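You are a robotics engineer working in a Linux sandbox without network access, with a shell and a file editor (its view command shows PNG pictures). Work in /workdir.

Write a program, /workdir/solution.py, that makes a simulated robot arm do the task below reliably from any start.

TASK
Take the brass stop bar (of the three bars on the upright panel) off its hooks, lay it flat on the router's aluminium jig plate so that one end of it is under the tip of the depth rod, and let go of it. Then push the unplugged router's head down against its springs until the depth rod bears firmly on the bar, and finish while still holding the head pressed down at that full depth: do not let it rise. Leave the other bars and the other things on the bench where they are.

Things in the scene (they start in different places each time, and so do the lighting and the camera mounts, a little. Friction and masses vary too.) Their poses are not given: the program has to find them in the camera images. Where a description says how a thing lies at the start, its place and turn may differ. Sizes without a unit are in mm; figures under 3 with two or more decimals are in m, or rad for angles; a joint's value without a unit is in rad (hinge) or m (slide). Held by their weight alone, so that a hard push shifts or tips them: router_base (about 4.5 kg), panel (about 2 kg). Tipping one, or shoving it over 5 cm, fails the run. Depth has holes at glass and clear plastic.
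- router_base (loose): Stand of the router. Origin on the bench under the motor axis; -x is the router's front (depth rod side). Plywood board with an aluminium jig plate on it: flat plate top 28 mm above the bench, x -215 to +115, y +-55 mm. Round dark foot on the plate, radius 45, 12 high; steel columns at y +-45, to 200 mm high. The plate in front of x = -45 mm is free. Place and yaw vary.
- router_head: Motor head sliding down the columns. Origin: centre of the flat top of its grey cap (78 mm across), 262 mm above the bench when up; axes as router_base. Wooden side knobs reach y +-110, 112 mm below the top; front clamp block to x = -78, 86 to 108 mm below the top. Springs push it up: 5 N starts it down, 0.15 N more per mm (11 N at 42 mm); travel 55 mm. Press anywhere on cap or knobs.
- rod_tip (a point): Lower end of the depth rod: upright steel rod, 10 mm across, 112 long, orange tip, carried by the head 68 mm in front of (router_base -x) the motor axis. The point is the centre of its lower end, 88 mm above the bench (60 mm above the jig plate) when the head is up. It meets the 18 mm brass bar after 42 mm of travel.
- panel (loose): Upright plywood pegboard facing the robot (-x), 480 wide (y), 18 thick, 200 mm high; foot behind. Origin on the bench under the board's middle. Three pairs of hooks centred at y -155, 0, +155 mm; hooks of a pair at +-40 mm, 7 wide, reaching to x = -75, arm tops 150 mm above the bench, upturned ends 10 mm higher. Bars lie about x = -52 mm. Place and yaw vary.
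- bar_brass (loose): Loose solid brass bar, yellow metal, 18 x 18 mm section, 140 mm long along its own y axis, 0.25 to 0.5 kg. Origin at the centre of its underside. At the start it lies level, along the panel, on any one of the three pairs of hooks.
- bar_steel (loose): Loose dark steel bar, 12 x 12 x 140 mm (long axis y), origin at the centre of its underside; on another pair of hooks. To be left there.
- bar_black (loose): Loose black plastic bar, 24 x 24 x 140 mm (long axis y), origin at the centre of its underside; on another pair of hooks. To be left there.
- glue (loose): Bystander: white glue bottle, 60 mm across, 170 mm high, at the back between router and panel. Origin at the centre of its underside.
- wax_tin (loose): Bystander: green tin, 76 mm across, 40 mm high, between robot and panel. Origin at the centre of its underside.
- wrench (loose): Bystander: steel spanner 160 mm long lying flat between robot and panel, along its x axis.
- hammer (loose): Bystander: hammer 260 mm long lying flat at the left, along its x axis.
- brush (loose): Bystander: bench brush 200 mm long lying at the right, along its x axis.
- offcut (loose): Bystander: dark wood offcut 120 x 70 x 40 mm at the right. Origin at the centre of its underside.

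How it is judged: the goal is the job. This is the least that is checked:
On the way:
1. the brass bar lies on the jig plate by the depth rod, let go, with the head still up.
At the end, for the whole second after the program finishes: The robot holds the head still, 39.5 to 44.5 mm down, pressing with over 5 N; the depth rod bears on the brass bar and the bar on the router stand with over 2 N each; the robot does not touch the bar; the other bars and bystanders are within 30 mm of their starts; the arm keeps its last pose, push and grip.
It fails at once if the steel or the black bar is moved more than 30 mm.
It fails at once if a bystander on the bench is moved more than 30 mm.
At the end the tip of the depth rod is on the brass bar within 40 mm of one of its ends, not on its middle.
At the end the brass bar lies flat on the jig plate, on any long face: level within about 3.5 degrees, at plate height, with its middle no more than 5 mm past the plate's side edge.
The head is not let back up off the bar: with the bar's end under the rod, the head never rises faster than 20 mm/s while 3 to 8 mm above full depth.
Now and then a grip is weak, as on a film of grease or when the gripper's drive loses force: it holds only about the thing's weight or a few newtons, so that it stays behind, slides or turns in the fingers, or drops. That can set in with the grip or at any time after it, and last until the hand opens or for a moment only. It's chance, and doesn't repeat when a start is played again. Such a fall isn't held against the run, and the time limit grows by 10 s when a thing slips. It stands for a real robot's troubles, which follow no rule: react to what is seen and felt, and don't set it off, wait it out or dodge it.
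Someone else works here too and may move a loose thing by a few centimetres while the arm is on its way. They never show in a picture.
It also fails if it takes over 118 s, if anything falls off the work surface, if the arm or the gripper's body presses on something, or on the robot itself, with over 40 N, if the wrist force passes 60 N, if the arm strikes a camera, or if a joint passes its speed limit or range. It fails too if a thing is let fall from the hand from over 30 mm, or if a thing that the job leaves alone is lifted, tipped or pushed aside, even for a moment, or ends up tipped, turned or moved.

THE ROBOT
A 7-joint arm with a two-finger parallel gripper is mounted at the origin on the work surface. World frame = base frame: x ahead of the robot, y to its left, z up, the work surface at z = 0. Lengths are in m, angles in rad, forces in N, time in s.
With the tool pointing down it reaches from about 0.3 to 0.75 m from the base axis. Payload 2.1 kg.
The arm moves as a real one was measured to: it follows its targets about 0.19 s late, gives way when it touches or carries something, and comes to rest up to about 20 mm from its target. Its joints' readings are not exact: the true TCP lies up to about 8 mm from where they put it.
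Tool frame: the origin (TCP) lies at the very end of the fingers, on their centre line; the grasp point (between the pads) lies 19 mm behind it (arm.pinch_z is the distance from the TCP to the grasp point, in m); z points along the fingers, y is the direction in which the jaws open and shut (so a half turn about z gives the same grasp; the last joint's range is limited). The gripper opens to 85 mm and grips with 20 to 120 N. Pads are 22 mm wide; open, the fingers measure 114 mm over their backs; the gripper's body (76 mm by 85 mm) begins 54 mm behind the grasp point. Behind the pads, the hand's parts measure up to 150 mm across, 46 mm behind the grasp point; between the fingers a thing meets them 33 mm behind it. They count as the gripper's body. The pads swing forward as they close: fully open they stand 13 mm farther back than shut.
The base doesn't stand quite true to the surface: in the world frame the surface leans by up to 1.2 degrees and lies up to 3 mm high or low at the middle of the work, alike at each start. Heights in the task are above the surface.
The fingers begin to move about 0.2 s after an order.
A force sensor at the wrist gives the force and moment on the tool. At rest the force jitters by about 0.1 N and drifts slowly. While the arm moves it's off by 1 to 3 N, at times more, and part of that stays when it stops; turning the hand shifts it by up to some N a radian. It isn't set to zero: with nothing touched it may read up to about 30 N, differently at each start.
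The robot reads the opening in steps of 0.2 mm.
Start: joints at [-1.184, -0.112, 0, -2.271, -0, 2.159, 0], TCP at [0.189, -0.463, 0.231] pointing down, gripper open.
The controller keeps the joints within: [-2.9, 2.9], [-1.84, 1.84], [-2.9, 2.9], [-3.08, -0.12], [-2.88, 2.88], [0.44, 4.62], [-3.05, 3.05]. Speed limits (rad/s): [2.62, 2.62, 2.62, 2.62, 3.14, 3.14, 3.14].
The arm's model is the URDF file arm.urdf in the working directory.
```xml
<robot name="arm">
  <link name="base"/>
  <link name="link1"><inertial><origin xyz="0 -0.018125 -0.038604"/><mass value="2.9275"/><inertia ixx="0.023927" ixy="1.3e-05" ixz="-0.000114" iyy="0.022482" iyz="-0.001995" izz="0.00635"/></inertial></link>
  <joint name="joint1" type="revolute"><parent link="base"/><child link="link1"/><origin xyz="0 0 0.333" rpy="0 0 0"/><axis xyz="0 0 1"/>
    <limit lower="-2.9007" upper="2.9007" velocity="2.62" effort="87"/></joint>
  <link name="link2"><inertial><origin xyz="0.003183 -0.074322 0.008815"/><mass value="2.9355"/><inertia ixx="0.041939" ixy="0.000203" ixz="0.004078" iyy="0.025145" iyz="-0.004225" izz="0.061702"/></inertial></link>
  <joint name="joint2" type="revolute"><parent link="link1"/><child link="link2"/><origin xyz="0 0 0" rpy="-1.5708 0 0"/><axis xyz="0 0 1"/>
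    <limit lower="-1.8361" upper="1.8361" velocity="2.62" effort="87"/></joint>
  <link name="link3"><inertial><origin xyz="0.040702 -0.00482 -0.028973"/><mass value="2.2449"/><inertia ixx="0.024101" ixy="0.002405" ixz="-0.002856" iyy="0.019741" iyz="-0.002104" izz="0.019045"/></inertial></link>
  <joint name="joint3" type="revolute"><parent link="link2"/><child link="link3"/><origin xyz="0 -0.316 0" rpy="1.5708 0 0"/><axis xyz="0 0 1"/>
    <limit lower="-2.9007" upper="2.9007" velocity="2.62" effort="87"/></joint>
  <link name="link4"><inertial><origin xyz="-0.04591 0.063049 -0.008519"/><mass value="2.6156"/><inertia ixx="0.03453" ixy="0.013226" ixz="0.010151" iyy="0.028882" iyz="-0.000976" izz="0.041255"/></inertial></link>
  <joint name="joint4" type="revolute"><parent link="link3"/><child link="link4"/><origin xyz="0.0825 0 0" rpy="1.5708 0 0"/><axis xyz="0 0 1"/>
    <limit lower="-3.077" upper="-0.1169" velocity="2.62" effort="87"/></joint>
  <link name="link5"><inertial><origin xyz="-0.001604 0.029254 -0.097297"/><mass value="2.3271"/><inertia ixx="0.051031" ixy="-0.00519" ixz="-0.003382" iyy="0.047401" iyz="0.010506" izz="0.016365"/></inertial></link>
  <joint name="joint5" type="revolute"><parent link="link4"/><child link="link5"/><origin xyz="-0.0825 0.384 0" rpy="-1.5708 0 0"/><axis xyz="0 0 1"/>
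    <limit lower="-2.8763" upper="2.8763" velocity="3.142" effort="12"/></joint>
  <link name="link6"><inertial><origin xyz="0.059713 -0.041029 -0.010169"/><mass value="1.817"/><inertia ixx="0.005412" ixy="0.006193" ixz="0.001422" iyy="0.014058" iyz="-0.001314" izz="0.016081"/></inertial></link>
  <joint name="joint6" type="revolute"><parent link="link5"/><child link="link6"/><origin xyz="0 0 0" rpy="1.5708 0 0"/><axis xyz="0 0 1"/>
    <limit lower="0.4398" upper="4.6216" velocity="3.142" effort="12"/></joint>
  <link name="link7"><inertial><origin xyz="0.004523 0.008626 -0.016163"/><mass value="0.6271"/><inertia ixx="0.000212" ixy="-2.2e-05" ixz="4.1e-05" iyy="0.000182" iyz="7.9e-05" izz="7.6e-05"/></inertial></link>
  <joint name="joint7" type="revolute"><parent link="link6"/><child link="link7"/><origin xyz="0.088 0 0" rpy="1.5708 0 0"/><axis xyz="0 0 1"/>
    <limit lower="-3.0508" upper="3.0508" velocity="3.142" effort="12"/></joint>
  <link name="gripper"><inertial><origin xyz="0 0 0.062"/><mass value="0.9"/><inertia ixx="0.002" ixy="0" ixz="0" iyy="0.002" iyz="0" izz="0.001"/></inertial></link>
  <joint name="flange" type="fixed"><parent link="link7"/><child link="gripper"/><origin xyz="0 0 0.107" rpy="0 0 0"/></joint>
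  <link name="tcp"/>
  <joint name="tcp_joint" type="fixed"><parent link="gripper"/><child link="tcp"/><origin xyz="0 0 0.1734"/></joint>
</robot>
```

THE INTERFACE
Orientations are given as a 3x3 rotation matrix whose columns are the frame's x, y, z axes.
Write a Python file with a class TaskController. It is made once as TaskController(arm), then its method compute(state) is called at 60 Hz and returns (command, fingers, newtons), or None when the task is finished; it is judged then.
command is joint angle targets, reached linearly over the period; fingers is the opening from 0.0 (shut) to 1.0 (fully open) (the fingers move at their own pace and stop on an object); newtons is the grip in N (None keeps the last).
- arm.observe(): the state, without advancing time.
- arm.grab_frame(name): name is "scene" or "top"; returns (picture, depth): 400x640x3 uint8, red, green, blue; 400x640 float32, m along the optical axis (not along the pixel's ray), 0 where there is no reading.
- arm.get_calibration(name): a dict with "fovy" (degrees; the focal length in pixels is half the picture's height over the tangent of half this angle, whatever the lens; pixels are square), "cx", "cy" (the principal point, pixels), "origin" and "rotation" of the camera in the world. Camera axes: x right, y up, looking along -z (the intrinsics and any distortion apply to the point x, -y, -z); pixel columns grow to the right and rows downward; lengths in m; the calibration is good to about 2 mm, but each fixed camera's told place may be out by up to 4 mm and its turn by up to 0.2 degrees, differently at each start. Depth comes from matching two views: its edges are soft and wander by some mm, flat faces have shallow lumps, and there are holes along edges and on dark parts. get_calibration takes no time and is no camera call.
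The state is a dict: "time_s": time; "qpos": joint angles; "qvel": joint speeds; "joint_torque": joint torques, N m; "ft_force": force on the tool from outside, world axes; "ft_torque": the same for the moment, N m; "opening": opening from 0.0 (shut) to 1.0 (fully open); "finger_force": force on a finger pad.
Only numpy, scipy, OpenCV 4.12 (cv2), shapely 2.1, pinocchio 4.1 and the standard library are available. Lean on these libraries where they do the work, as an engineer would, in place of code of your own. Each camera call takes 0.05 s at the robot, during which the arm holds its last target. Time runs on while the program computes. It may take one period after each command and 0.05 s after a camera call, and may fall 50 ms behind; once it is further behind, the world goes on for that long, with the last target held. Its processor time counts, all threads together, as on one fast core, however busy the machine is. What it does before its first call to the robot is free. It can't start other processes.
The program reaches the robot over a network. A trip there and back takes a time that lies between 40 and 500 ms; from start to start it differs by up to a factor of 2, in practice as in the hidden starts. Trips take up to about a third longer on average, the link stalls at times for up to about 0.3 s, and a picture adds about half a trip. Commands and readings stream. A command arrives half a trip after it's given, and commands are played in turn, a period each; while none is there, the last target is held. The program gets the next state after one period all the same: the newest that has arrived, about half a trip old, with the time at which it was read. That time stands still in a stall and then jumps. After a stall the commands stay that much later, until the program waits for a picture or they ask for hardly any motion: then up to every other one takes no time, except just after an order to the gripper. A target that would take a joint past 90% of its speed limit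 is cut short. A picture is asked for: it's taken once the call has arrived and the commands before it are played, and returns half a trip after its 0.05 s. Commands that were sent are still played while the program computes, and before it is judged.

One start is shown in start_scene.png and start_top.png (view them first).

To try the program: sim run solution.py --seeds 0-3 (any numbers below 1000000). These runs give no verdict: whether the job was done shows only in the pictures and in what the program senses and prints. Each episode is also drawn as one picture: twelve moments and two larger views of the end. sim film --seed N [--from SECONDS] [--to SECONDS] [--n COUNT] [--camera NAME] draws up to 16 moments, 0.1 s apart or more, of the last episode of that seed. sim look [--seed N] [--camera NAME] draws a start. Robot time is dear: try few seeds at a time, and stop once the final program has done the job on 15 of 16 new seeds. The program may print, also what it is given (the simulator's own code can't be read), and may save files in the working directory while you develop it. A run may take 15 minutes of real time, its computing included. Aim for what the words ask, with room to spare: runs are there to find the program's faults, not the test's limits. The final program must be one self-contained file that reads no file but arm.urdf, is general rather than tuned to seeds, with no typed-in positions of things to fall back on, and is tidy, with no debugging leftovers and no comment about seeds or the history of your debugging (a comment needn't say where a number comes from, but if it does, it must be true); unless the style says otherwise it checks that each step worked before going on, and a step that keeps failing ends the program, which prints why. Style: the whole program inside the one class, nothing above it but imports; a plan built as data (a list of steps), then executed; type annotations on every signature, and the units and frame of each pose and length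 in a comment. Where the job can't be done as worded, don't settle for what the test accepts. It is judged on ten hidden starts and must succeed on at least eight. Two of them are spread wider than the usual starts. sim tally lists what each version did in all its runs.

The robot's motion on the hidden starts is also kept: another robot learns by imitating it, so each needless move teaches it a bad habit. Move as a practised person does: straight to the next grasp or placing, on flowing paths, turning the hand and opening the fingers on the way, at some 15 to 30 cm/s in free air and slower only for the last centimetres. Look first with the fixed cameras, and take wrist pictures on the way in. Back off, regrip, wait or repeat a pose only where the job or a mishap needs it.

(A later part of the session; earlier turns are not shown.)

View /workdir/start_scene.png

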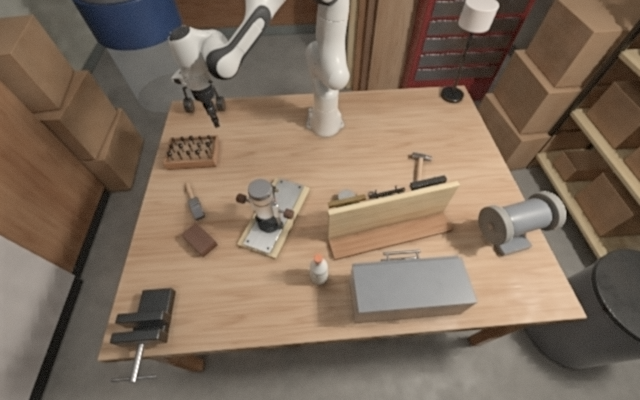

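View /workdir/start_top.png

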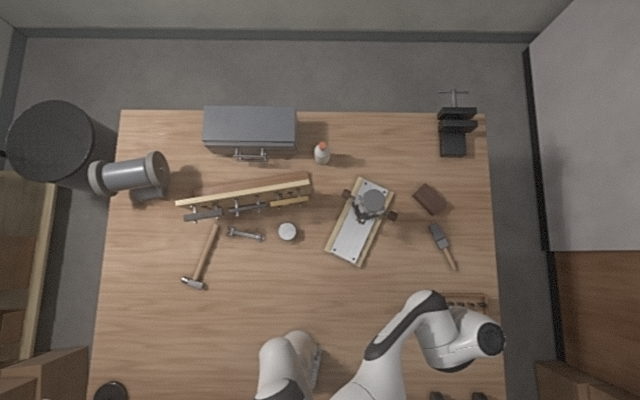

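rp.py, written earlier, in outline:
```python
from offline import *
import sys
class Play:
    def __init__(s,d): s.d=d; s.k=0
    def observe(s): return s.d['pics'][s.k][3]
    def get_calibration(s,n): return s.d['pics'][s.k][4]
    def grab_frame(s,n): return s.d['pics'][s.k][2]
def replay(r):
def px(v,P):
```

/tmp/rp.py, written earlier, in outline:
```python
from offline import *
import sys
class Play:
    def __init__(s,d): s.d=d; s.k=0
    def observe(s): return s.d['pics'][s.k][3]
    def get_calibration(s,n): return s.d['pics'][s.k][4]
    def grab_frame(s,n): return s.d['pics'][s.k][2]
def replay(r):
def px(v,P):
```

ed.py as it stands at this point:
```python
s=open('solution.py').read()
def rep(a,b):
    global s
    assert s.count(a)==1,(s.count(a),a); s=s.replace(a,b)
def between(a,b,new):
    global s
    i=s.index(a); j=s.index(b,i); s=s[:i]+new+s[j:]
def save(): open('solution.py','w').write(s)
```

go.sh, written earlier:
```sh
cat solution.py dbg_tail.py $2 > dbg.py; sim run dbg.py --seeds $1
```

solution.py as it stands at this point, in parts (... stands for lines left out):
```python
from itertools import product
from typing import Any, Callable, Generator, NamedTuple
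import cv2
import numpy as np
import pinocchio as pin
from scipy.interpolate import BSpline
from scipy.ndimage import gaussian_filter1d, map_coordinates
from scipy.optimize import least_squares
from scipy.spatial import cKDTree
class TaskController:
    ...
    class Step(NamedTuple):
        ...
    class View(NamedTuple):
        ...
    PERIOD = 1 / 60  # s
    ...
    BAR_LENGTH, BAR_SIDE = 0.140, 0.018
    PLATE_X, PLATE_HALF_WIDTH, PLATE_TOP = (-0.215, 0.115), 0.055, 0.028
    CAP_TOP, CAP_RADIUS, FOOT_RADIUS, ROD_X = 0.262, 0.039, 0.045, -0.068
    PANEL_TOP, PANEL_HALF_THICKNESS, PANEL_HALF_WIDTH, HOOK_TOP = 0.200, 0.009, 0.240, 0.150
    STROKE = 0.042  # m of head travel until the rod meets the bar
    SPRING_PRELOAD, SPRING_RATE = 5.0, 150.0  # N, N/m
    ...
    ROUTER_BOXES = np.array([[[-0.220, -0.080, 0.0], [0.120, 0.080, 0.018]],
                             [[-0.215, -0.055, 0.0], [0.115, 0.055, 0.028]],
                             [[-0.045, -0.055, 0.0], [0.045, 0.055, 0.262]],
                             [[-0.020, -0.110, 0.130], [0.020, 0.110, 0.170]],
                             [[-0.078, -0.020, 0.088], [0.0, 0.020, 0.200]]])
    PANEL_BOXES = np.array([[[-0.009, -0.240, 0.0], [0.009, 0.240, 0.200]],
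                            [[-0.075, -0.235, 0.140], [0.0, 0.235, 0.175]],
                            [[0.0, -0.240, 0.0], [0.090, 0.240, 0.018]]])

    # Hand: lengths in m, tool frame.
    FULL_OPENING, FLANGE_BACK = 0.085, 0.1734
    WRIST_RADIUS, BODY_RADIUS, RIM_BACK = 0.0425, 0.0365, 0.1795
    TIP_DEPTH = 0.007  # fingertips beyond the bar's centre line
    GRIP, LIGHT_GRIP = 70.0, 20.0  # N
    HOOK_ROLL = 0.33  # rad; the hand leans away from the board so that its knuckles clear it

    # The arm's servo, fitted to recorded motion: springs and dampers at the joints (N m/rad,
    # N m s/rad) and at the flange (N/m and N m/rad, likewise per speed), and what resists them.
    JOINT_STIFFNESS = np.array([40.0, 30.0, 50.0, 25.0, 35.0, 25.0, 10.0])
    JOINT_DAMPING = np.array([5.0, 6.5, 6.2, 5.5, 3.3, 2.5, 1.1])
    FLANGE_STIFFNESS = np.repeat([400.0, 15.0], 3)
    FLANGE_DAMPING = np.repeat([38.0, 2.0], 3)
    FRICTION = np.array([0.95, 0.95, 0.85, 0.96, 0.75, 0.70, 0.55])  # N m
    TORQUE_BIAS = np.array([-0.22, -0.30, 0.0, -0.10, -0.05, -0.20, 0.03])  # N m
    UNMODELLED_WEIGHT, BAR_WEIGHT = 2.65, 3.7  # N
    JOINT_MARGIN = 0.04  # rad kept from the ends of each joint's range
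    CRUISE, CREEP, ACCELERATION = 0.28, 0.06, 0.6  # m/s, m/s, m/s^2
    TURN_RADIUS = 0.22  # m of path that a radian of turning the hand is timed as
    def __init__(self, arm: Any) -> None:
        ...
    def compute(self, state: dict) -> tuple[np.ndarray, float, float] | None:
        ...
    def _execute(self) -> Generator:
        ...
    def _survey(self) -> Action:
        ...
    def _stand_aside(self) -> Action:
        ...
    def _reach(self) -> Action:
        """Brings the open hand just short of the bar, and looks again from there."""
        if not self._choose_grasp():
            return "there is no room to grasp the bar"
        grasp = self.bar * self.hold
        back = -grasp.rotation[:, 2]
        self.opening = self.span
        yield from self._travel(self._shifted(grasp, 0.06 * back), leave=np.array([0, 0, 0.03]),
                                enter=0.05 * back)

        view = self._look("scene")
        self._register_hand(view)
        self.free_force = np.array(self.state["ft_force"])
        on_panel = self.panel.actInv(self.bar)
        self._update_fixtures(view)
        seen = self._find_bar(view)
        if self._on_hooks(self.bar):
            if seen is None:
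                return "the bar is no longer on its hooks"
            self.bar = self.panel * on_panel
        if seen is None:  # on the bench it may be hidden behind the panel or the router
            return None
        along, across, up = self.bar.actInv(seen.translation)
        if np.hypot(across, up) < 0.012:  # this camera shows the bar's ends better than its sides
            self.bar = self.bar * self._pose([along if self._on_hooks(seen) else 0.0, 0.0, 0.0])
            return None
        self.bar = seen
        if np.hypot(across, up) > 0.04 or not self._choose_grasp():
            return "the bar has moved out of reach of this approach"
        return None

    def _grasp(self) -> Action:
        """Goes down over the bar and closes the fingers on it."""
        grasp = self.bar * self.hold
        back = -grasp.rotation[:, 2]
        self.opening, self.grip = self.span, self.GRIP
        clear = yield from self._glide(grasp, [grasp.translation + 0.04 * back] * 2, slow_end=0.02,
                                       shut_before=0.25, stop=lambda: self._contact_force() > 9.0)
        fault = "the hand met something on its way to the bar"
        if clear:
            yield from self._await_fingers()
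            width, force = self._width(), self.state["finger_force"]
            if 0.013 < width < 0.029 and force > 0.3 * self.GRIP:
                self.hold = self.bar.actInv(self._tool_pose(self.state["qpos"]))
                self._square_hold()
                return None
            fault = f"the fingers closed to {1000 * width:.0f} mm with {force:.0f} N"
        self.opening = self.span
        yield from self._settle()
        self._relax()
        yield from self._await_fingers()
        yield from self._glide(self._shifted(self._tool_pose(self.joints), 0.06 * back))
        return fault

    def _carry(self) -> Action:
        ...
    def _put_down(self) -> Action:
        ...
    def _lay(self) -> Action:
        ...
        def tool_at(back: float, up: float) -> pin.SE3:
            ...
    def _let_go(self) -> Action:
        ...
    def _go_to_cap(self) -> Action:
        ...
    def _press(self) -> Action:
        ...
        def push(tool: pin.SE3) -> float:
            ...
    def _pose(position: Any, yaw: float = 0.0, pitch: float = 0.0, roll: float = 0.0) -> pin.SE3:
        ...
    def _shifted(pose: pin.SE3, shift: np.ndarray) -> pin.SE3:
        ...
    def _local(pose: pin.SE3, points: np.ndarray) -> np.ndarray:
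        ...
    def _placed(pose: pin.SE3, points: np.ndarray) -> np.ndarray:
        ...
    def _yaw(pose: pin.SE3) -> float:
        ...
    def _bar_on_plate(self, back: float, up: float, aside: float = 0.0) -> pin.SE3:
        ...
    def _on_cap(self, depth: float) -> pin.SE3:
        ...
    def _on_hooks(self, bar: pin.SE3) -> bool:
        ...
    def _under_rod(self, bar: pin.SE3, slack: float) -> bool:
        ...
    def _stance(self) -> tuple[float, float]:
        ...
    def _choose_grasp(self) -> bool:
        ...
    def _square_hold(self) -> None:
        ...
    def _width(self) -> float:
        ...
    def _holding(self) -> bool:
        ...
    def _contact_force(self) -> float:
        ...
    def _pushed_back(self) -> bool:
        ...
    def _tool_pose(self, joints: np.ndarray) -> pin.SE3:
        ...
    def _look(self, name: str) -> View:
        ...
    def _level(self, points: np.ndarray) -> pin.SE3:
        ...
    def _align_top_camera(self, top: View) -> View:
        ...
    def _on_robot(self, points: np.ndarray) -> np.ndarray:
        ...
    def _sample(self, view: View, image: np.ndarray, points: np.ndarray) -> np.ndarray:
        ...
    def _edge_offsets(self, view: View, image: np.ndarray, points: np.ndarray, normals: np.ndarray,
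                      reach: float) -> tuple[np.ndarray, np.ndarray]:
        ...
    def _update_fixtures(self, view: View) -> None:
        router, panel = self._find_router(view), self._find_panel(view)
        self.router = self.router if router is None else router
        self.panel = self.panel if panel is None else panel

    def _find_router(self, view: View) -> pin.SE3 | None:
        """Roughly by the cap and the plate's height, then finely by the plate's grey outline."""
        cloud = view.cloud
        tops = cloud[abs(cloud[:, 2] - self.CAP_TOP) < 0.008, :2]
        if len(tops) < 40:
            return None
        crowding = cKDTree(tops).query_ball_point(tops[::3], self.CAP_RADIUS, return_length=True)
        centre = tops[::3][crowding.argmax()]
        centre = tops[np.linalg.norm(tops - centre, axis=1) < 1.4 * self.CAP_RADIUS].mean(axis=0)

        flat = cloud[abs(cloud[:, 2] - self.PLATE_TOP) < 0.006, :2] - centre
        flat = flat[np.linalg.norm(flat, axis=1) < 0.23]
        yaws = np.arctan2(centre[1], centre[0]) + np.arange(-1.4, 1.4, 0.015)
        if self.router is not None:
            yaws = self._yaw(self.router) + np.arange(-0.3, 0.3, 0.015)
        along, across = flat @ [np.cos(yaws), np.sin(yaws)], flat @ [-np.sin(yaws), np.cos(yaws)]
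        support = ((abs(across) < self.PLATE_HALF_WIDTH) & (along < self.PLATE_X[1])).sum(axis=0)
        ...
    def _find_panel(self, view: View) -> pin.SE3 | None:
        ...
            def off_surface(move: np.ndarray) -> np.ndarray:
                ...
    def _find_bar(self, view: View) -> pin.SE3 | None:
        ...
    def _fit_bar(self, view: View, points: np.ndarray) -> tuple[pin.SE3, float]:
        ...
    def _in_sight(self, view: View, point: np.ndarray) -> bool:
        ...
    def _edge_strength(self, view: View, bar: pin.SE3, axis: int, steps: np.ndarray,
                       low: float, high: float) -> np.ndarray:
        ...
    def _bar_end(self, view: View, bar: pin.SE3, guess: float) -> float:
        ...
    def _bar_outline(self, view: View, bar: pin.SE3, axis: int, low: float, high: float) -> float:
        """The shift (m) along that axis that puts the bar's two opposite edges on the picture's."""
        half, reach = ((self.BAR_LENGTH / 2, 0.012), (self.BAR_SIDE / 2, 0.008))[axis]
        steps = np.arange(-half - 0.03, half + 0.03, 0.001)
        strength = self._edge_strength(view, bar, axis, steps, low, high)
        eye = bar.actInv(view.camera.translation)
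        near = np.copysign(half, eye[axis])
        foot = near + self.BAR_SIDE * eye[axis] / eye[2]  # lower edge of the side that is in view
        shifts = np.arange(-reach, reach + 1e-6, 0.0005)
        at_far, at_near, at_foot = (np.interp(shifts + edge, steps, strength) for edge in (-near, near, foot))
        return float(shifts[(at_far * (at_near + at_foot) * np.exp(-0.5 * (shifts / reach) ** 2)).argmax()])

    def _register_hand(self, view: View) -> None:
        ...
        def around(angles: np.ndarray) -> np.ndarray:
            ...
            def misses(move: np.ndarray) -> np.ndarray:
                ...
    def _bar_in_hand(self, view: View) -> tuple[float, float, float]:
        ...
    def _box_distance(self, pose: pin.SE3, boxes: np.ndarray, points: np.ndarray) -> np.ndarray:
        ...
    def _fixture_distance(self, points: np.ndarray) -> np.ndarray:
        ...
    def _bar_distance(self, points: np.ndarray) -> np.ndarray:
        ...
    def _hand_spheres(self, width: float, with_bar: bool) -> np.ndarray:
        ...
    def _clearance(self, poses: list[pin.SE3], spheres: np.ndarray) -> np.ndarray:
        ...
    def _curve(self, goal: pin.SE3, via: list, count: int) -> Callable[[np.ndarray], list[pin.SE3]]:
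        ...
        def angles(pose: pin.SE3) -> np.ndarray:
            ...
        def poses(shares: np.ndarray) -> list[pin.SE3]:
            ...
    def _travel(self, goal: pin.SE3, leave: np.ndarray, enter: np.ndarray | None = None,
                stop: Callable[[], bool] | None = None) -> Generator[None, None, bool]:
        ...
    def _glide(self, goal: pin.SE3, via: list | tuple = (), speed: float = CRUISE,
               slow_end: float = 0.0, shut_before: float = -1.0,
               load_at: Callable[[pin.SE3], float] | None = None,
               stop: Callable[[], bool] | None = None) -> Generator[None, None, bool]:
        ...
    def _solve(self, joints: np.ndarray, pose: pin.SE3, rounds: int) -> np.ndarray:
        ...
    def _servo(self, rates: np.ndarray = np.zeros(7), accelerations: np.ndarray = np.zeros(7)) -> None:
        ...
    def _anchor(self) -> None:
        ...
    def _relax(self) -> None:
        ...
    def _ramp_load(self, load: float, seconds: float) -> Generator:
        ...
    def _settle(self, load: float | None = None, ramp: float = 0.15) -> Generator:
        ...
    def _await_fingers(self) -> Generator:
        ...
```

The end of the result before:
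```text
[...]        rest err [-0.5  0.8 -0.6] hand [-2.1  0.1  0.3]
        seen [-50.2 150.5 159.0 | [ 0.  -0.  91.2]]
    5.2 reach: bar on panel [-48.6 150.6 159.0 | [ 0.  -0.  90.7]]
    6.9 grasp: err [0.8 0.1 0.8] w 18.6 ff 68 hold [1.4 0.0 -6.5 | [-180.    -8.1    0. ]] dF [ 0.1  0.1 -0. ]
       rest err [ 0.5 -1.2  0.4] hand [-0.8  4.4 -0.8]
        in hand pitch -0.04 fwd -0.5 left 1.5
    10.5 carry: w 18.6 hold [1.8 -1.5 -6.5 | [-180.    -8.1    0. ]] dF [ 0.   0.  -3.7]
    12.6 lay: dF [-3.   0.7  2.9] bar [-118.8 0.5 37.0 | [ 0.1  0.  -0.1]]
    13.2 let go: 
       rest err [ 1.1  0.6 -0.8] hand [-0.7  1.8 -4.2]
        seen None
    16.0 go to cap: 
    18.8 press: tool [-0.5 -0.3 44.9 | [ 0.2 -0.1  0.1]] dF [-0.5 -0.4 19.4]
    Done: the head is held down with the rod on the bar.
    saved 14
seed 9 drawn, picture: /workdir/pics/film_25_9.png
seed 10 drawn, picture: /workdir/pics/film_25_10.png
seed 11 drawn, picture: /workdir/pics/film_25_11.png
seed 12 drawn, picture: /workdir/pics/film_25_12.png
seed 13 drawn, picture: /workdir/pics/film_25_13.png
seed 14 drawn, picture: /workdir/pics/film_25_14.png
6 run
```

```bash
cd /workdir; python3 - <<'E'
from rp import *
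ims=[]
for r in (9,12,13,11):
    for k,n,c,v,d in replay(r):
        if k==1: b0=c._find_bar(v)
        if k==2:
            T=c._tool_pose(c.state['qpos']); w=c._width()/2; b=c._find_bar(v); print(r,f(c.panel.actInv(b0)),f(None if b is None else c.panel.actInv(b)))
            b=b0 if b is None else b
            P=[[x,y*w,-.003] for x in(-.011,.011) for y in(-1,1)]+[[c.WRIST_RADIUS*np.cos(a),c.WRIST_RADIUS*np.sin(a),-c.RIM_BACK] for a in np.arange(0,6.28,.3)]
            P=np.vstack([c._placed(T,np.array(P)),c._placed(b,np.array([[x,y,.009] for x in np.linspace(-.07,.07,3) for y in(-.009,.009)]))])
            z=zoom(v,P,T.act(np.array([0,0,-.06])),55,32,7)
            y=v._replace(rgb=cv2.applyColorMap(np.clip(v.yellow*110,0,255).astype('u1'),cv2.COLORMAP_TURBO)[...,::-1].astype('f4'))
            h=v._replace(rgb=cv2.applyColorMap(np.clip(np.nan_to_num(v.points[...,2]-.1)*2000,0,255).astype('u1'),cv2.COLORMAP_TURBO)[...,::-1].astype('f4'))
            ims.append(np.vstack([z,zoom(y,P,b.translation,20,32,7),zoom(h,P,b.translation,20,32,7)]))
cv2.imwrite('v.png',np.hstack(ims))
E
```

View /workdir/v.png

```text
9   -46.7     3.2  159.0  89.63   -48.0     9.0  159.0 -91.31
12   -50.4     0.6  159.0  90.45   -48.7    14.2  159.0 -89.33
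13   -46.8   161.5  159.0  90.33 None
11   -46.9   155.3  159.0  90.97   -50.7   152.8  159.0 -89.12
```

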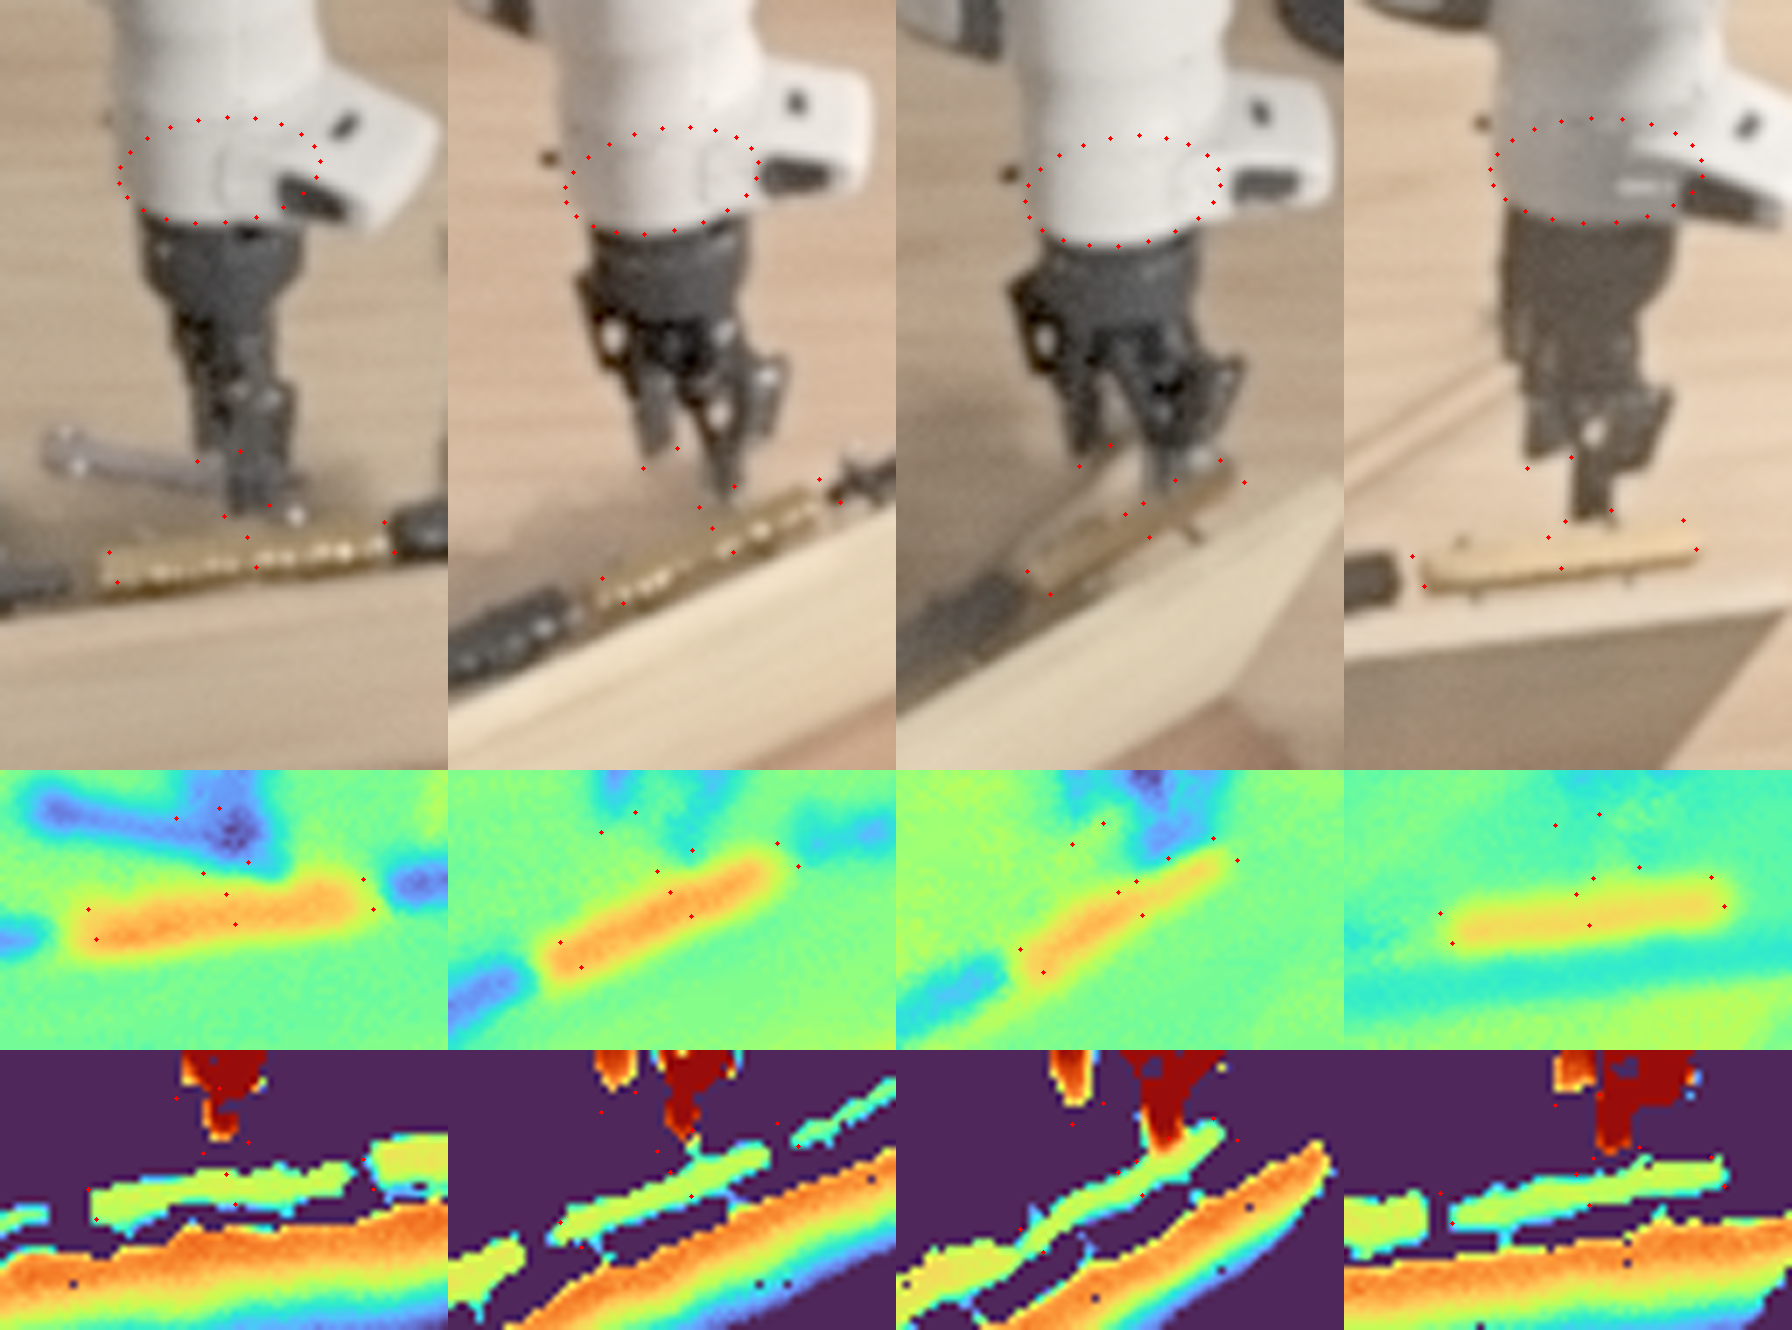

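```bash
cd /workdir; python3 - <<'E'
from ed import *
between('        on_panel = self.panel.actInv(self.bar)','    def _grasp(self)','''        panel = self.panel
        self._update_fixtures(view)
        hooked = self._on_hooks(self.bar)
        with_panel = self.panel * panel.actInv(self.bar)
        if hooked and np.linalg.norm(with_panel.translation - self.bar.translation) > 0.007:
            self.bar = with_panel
        seen = self._find_bar(view)
        if seen is None:  # a finger may hide part of it; on the bench, panel or router all of it
            there = np.sum(self._bar_distance(view.cloud[view.cloud_yellow > 1.1]) < 0.003) > 30
            return None if there or not hooked else "the bar is no longer on its hooks"
        along, across, up = self.bar.actInv(seen.translation)
        if np.hypot(across, up) < 0.012 and abs(along) < 0.018:  # still there: the two views agree
            self.bar = self.bar * self._pose([along / 2 if hooked else 0.0, 0.0, 0.0])
            return None
        self.bar = seen
        if np.linalg.norm([along, across, up]) > 0.05 or not self._choose_grasp():
            return "the bar has moved too far for this approach"
        return None

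''')
rep('half, reach = ((self.BAR_LENGTH / 2, 0.012), (self.BAR_SIDE / 2, 0.008))[axis]','half, reach = (self.BAR_LENGTH, self.BAR_SIDE)[axis] / 2, 0.008')
rep('0.0425, 0.0365, 0.1795','0.0425, 0.0365, 0.179')
save()
E
cat > inj.py <<'E'

Dbg=TaskController
class TaskController(Dbg):
    CASES=[('carry',.35),('carry',.75),('carry',1.4),('carry',2.1),('lay',.3),('lay',.8)]
    def __init__(s,arm):
        super().__init__(arm); s.n=0; s.case=None; s.checked=False
    def compute(s,st):
        r=super().compute(st)
        if r is None: return r
        if s.case is None:
            k=0
            while True:
                try: os.mkdir(f'data/inj{k}'); break
                except FileExistsError: k+=1
            s.case=s.CASES[k%len(s.CASES)]; print('INJECT',s.case)
        if s.cur==s.case[0] or s.n>s.case[1]*60: s.n+=1
        if 0<s.n-s.case[1]*60<14: return r[0],.4,r[2]
        return r
E
sh go.sh 15-20 inj.py
```

```text
seed 15: ran (29.34 s, 0.42 s of it while the program computed)
  peaks (forces smoothed over 0.04 s; joint_speed as a share of its limit): {'wrist_N': 20.19, 'joint_speed': 0.56}
  printed:
    0.8 survey: R[559.0 -264.3 0.0 | [  0.    0.  -33.1]] P[595.5 139.6 0.0 | [ 0.  -0.   9.3]] B[524.4 281.8 159.0 | [ 0.  -0.  99.9]]
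    INJECT ('carry', 0.35)
       rest err [-0.6  0.4 -0.9] hand [-1.3  0.4 -3.1]
        seen [-49.2 152.2 159.0 | [  0.    0.  -89.1]]
    5.3 reach: bar on panel [-48.1 151.1 159.0 | [ 0.  -0.  90.7]]
    6.9 grasp: err [0.3 0.5 0.6] w 18.5 ff 69 hold [1.5 0.0 -6.6 | [-180.    -8.1    0. ]] dF [0.  0.2 0.3]
    8.6 carry: w 0.0 hold [1.5 0.0 -6.6 | [-180.    -8.1    0. ]] dF [-1.2  0.6 -0.1]
    8.6 s, carry: the bar slipped out of the fingers
        panel NOT SEEN
    10.2 survey: R[558.2 -263.9 0.0 | [  0.    0.  -33.1]] P[595.7 141.5 0.0 | [ 0.  -0.   9.2]] B[228.8 221.8 9.0 | [  0.    0.  -90.5]]
       rest err [-0.5 -0.7 -0.8] hand [-2.7 -0.9 -1.7]
        panel NOT SEEN
        seen [-540.1 225.9 9.0 | [  0.   -0.  123.2]]
    13.8 reach: bar on panel [-349.4 137.6 9.0 | [  0.    0.  -99.6]]
    15.5 grasp: err [ 0.1 -0.3  0.2] w 16.1 ff 70 hold [-38.7 0.0 -6.7 | [-180.    -8.1    0. ]] dF [-0.8 -1.   6. ]
       rest err [ 0.1  0.1 -0.3] hand [-1.4  2.  -3.2]
        panel NOT SEEN
        in hand pitch 0.04 fwd 0.0 left 0.0
    19.5 carry: w 16.1 hold [-38.7 0.0 -6.7 | [-180.    -8.1    0. ]] dF [ 0.   0.  -3.7]
        router moved [2.2 -1.0 0.0 | [ 0.  -0.   0.2]]
        panel NOT SEEN
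    21.6 lay: dF [-2.  -2.3  2.7] bar [-119.7 -2.6 40.0 | [ 0.  -0.4 -0.4]]
    22.2 let go: 
       rest err [ 0.6 -1.2 -0.7] hand [-0.3  1.5 -3.2]
        panel NOT SEEN
        seen [-123.8 -1.3 37.0 | [ 0.   0.  -1.1]]
    25.0 go to cap: 
    27.7 press: tool [-0.8 0.3 42.3 | [ 0.  -0.1  0. ]] dF [-0.4  0.2 20.1]
    Done: the head is held down with the rod on the bar.
    saved 18
seed 16: ran (39.65 s, 0.67 s of it while the program computed)
  peaks (forces smoothed over 0.04 s; joint_speed as a share of its limit): {'wrist_N': 10.82, 'joint_speed': 0.79}; upsets: ['router_base was moved 20 mm at 16.0 s']
  printed:
    0.8 survey: R[535.9 -282.0 0.0 | [  0.    0.  -23.5]] P[623.9 145.4 0.0 | [ 0.   0.  -5.3]] B[575.8 152.2 159.0 | [  0.    0.  -95.3]]
    INJECT ('carry', 0.75)
       rest err [-0.5  0.5 -0.8] hand [ 1.3  3.3 -3.8]
        seen [-49.6 1.4 159.0 | [ 0.  -0.  90.7]]
    5.0 reach: bar on panel [-48.3 2.8 159.0 | [ 0.  -0.  89.6]]
    6.6 grasp: err [0.9 0.6 1. ] w 18.5 ff 69 hold [1.7 0.0 -6.4 | [-180.    -8.1    0. ]] dF [-0.5 -0.3  1. ]
    8.6 carry: w 0.0 hold [1.7 0.0 -6.4 | [-180.    -8.1    0. ]] dF [ 1.5 -1.4 -0.1]
    8.6 s, carry: the bar slipped out of the fingers
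    10.5 survey: R[535.9 -282.0 0.0 | [  0.    0.  -23.6]] P[623.7 142.7 0.0 | [ 0.   0.  -5.2]] B[575.6 150.7 159.0 | [ 0.  -0.  84.7]]
    10.5 s, survey: the brass bar is not in view
    12.4 stand aside: 
    13.8 survey: R[535.9 -282.0 0.0 | [  0.    0.  -23.5]] P[623.7 144.6 0.0 | [ 0.   0.  -5.1]] B[557.1 -58.5 36.8 | [   0.    31.5 -130.2]]
       rest err [1.7 1.3 0. ] hand [ 3.5  8.3 -1.4]
        router moved [18.9 4.7 0.0 | [ 0.   0.  -0.1]]
        seen None
    16.7 reach: bar on panel [-48.1 -206.5 36.8 | [  0.  -31.5  55. ]]
    20.0 grasp: err [  9.1   3.4 -10.6] w 38.1 ff 0 hold [0.4 -0.8 -2.6 | [162.7  -7.7   2.4]] dF [-0.3 -0.3 -0.3]
    20.0 s, grasp: the fingers closed to 0 mm with 0 N
       rest err [0.4 0.3 0.5] hand [ 1.   7.8 -1.1]
        seen None
    21.5 reach: bar on panel [-48.6 -207.3 36.8 | [  0.  -31.5  54.9]]
    24.9 grasp: err [ 5.4  5.1 -9.4] w 52.0 ff 0 hold [-19.0 -0.0 -6.9 | [180.  -8.   0.]] dF [-0.5 -1.   0.8]
    24.9 s, grasp: the fingers closed to 0 mm with 0 N
       rest err [ 0.   0.7 -1. ] hand [ 0.7  7.2 -1.4]
        seen None
    25.8 reach: bar on panel [-48.8 -208.6 36.8 | [  0.  -31.5  54.8]]
    29.2 grasp: err [ 5.   4.6 -8.7] w 52.0 ff 0 hold [-19.0 -0.0 -6.9 | [180.  -8.   0.]] dF [-0.3 -0.   1.2]
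    29.2 s, grasp: the fingers closed to 0 mm with 1 N
       rest err [ 0.   0.5 -0.9] hand [ 0.9  7.2 -1.2]
        seen None
    30.1 reach: bar on panel [-47.9 -207.1 36.8 | [  0.  -31.5  54.9]]
    33.5 grasp: err [ 5.7  5.3 -9.6] w 52.0 ff 0 hold [-19.0 -0.0 -6.9 | [180.  -8.   0.]] dF [ 0.1 -0.1  0.4]
    33.5 s, grasp: the fingers closed to 0 mm with 0 N
       rest err [ 0.1  0.8 -0.9] hand [ 0.6  7.3 -2.2]
        seen None
    34.3 reach: bar on panel [-47.6 -208.0 36.8 | [  0.  -31.5  55.1]]
    38.0 grasp: err [ 5.3  5.2 -9.5] w 52.0 ff 0 hold [-19.0 -0.0 -6.9 | [180.  -8.   0.]] dF [-0.1 -0.7  0.3]
    38.0 s, grasp: the fingers closed to 0 mm with 0 N
    Giving up: 'grasp' failed 5 times.
    saved 19
seed 17: ran (28.47 s, 0.33 s of it while the program computed)
  peaks (forces smoothed over 0.04 s; joint_speed as a share of its limit): {'wrist_N': 20.57, 'joint_speed': 0.45}
  printed:
    0.8 survey: R[533.7 -363.9 0.0 | [  0.   0. -23.]] P[638.9 163.8 0.0 | [ 0.   0.  -0.9]] B[589.4 7.2 159.0 | [ 0.  -0.  90.3]]
    INJECT ('carry', 1.4)
       rest err [-0.6  0.9 -0.9] hand [ 2.2  1.5 -1.6]
        panel moved [7.8 -1.3 0.0 | [ 0.  0. -3.]]
        seen [-48.2 -158.7 159.0 | [ 0.  -0.  93.2]]
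    4.9 reach: bar on panel [-46.6 -158.6 159.0 | [ 0.  -0.  94.2]]
    6.5 grasp: err [1.1 0.6 1.6] w 18.6 ff 68 hold [1.6 0.0 -5.9 | [-180.    -8.2    0. ]] dF [-0.1  0.1  1.2]
    9.2 carry: w 0.0 hold [1.6 0.0 -5.9 | [-180.    -8.2    0. ]] dF [-1.4  1.5 -1. ]
    9.2 s, carry: the bar slipped out of the fingers
        panel moved [-8.3 2.1 0.0 | [ 0.  -0.   3.1]]
    11.0 survey: R[533.9 -364.0 0.0 | [  0.   0. -23.]] P[638.5 165.0 0.0 | [ 0.   0.  -0.8]] B[423.4 -82.7 9.0 | [  0.   -0.  177.7]]
       rest err [ 1.  -0.1  0.1] hand [ 1.3 -0.2 -2.2]
        seen [-217.5 214.5 9.0 | [ 0.  -0.  18.1]]
    13.3 reach: bar on panel [-212.5 -250.3 9.0 | [ 0.   0.  -1.6]]
    15.0 grasp: err [ 2.  -0.2  0.6] w 16.1 ff 73 hold [3.0 0.0 -6.3 | [-180.    -8.1    0. ]] dF [-1.4  0.3  5.7]
       rest err [ 0.8 -0.3  1.3] hand [ 2.3  0.6 -1.8]
        in hand pitch 0.08 fwd 0.0 left 0.0
    18.6 carry: w 16.1 hold [3.0 0.0 -6.3 | [-180.    -8.1    0. ]] dF [ 0.   0.  -3.7]
    20.6 lay: dF [-0.7  0.3  1.5] bar [-118.6 -0.1 37.9 | [ 0.  -0.2 -0.1]]
    21.3 let go: 
       rest err [ 0.9  0.3 -0.6] hand [ 2.5  0.4 -2.5]
        seen [-114.9 4.1 37.0 | [ 0.  -0.   2.1]]
    24.1 go to cap: 
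    26.9 press: tool [-0.8 -0.9 41.7 | [ 0.2 -0.   0.2]] dF [-0.1  0.1 20.5]
    Done: the head is held down with the rod on the bar.
    saved 17
seed 18: ran (25.6 s, 0.41 s of it while the program computed)
  peaks (forces smoothed over 0.04 s; joint_speed as a share of its limit): {'wrist_N': 5.8, 'joint_speed': 0.35}
  printed:
    0.8 survey: R[597.9 -284.9 0.0 | [  0.   0. -32.]] P[574.0 184.5 0.0 | [  0.    0.  -12.8]] B[560.9 347.1 159.0 | [   0.     0.  -101.9]]
    INJECT ('carry', 2.1)
       rest err [-0.5  0.6 -0.5] hand [ 1.6  0.4 -3.1]
        seen [-50.1 151.8 159.0 | [ 0.  -0.  89.9]]
    5.5 reach: bar on panel [-48.5 154.0 159.0 | [ 0.  -0.  90.7]]
    7.1 grasp: err [0.4 0.2 0.7] w 18.6 ff 69 hold [1.3 0.0 -6.5 | [-180.    -8.1    0. ]] dF [0.  0.6 0.1]
    10.3 carry: w 0.0 hold [1.3 0.0 -6.5 | [-180.    -8.1    0. ]] dF [-2.6  0.4 -1.9]
    10.3 s, carry: the bar slipped out of the fingers
        router moved [0.2 -0.3 0.0 | [ 0.  -0.   0.7]]
    12.1 survey: R[598.0 -285.3 0.0 | [  0.    0.  -31.3]] P[574.4 184.8 0.0 | [  0.    0.  -12.7]] B[560.4 345.0 159.0 | [ 0.  -0.  78.1]]
    12.1 s, survey: the brass bar is not in view
    14.3 stand aside: 
    15.8 survey: R[597.7 -285.1 0.0 | [  0.    0.  -31.3]] P[574.1 184.4 0.0 | [  0.    0.  -12.5]] B[560.4 345.0 159.0 | [ 0.  -0.  78.1]]
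    15.8 s, survey: the brass bar is not in view
    17.6 stand aside: 
    18.9 survey: R[597.8 -285.2 0.0 | [  0.    0.  -31.3]] P[574.1 183.2 0.0 | [  0.    0.  -12.7]] B[560.4 345.0 159.0 | [ 0.  -0.  78.1]]
    18.9 s, survey: the brass bar is not in view
    19.2 stand aside: 
    20.7 survey: R[597.8 -285.1 0.0 | [  0.    0.  -31.4]] P[574.5 185.4 0.0 | [  0.    0.  -12.6]] B[560.4 345.0 159.0 | [ 0.  -0.  78.1]]
    20.7 s, survey: the brass bar is not in view
    20.9 stand aside: 
    22.3 survey: R[597.8 -285.2 0.0 | [  0.    0.  -31.3]] P[574.3 184.8 0.0 | [  0.    0.  -12.8]] B[560.4 345.0 159.0 | [ 0.  -0.  78.1]]
    22.3 s, survey: the brass bar is not in view
    22.7 stand aside: 
    24.1 survey: R[597.9 -285.2 0.0 | [  0.    0.  -31.3]] P[573.8 184.6 0.0 | [  0.    0.  -12.5]] B[560.4 345.0 159.0 | [ 0.  -0.  78.1]]
    24.1 s, survey: the brass bar is not in view
    Giving up: 'survey' failed 6 times.
    saved 16
seed 19: ran (31.51 s, 0.41 s of it while the program computed)
  peaks (forces smoothed over 0.04 s; joint_speed as a share of its limit): {'wrist_N': 19.5, 'joint_speed': 0.49}
  printed:
    0.8 survey: R[597.6 -304.7 0.0 | [  0.    0.  -32.5]] P[613.1 212.9 0.0 | [ 0.   0.  -1.9]] B[559.6 66.8 159.0 | [  0.    0.  -92.3]]
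    INJECT ('lay', 0.3)
       rest err [-0.5  0.7 -1. ] hand [-1.9  3.2  1.5]
        seen [-50.4 -148.2 159.0 | [ 0.  -0.  89.3]]
    5.0 reach: bar on panel [-49.6 -147.1 159.0 | [ 0.  -0.  89.4]]
    6.7 grasp: err [0.6 0.6 0.6] w 18.5 ff 69 hold [1.6 0.0 -6.7 | [-180.    -8.1    0. ]] dF [-0.2 -0.1  0.5]
       rest err [ 1.2 -0.2  1.9] hand [-0.5  3.3  3. ]
        in hand pitch -0.04 fwd -3.8 left 0.0
    9.9 carry: w 18.5 hold [5.4 -0.0 -6.7 | [-180.    -8.1    0. ]] dF [ 0.   0.  -3.7]
    13.1 lay: dF [-0.2  0.8 -0.6] bar [-231.4 291.9 159.0 | [  0.   -0.  120.2]]
    13.1 s, lay: the bar slipped out of the fingers
        router moved [-0.3 0.8 0.0 | [ 0.   0.  -0.8]]
    14.7 survey: R[598.1 -304.0 0.0 | [  0.    0.  -33.3]] P[613.6 213.3 0.0 | [ 0.   0.  -1.9]] B[474.4 -183.9 37.0 | [  0.    0.  -21.4]]
       rest err [-0.9  0.4 -0.4] hand [0.3 3.9 4.4]
        router moved [0.4 -0.9 0.0 | [ 0.  -0.   0.8]]
        seen [-167.9 36.8 37.0 | [ 0.  -0.  10.5]]
    16.7 reach: bar on panel [-127.2 -398.8 37.0 | [  0.    0.  -19.7]]
    18.4 grasp: err [ 1.5 -0.4  0.9] w 16.1 ff 73 hold [-17.5 0.0 -6.0 | [-180.    -8.1    0. ]] dF [-0.3  0.1  0.3]
       rest err [ 0.8 -0.2  1.5] hand [-1.   2.6  2.3]
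        in hand pitch 0.00 fwd 6.5 left 2.0
    21.8 carry: w 16.1 hold [-24.0 -2.0 -6.0 | [-180.    -8.1    0. ]] dF [ 0.   0.  -3.7]
    23.8 lay: dF [ 1.  -0.3 -1.8] bar [-119.7 -0.2 35.2 | [-0.   0.1  0. ]]
    24.4 let go: 
       rest err [ 1.  -0.5 -0.8] hand [-0.8  4.1  0.2]
        seen [-115.8 0.7 37.0 | [ 0.  -0.   0.4]]
    27.2 go to cap: 
    30.0 press: tool [-0.7 0.1 44.9 | [ 0.1 -0.1 -0. ]] dF [-0.2  1.5 19.5]
    Done: the head is held down with the rod on the bar.
    saved 21
seed 20: ran (20.77 s, 0.27 s of it while the program computed)
  peaks (forces smoothed over 0.04 s; joint_speed as a share of its limit): {'wrist_N': 20.12, 'joint_speed': 0.36}; upsets: ['router_base was moved 26 mm at 9.4 s']
  printed:
    1.1 survey: R[552.6 -310.1 0.0 | [  0.    0.  -18.2]] P[521.3 67.9 0.0 | [  0.    0.  -11.5]] B[472.7 74.4 159.0 | [   0.    0. -102.]]
    INJECT ('lay', 0.8)
       rest err [-0.3  0.6 -1.4] hand [ 1.3 -1.3 -0.4]
        seen [-43.9 -4.1 159.0 | [ 0.  -0.  90.3]]
    5.3 reach: bar on panel [-48.6 -4.1 159.0 | [ 0.  -0.  89.5]]
    7.0 grasp: err [0.9 0.5 0.4] w 18.6 ff 69 hold [1.7 0.0 -7.0 | [-180.    -8.1    0. ]] dF [-0.  -0.9  0.6]
       rest err [-0.6 -0.4 -1.1] hand [ 1.2 -0.7 -0.3]
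        router moved [-25.8 8.7 0.0 | [ 0.   0.  -0.6]]
        in hand pitch -0.08 fwd 0.0 left 0.0
    10.2 carry: w 18.6 hold [1.7 0.0 -7.0 | [-180.    -8.1    0. ]] dF [ 0.   0.  -3.7]
    12.4 lay: dF [-1.4  0.6  5. ] bar [-114.8 -1.0 42.4 | [-0.1 -0.7  0.1]]
    13.2 let go: 
       rest err [ 0.9  0.3 -0.7] hand [ 0.4 -0.2 -1.4]
        seen [-118.6 3.8 37.0 | [ 0.  -0.   1.6]]
    16.1 go to cap: 
    19.1 press: tool [-0.8 -0.8 43.2 | [ 0.2 -0.1  0. ]] dF [-0.1  0.4 20.1]
    Done: the head is held down with the rod on the bar.
    saved 20
seed 15 drawn, picture: /workdir/pics/film_31_15.png
seed 16 drawn, picture: /workdir/pics/film_31_16.png
seed 17 drawn, picture: /workdir/pics/film_31_17.png
seed 18 drawn, picture: /workdir/pics/film_31_18.png
seed 19 drawn, picture: /workdir/pics/film_31_19.png
seed 20 drawn, picture: /workdir/pics/film_31_20.png
6 run
```

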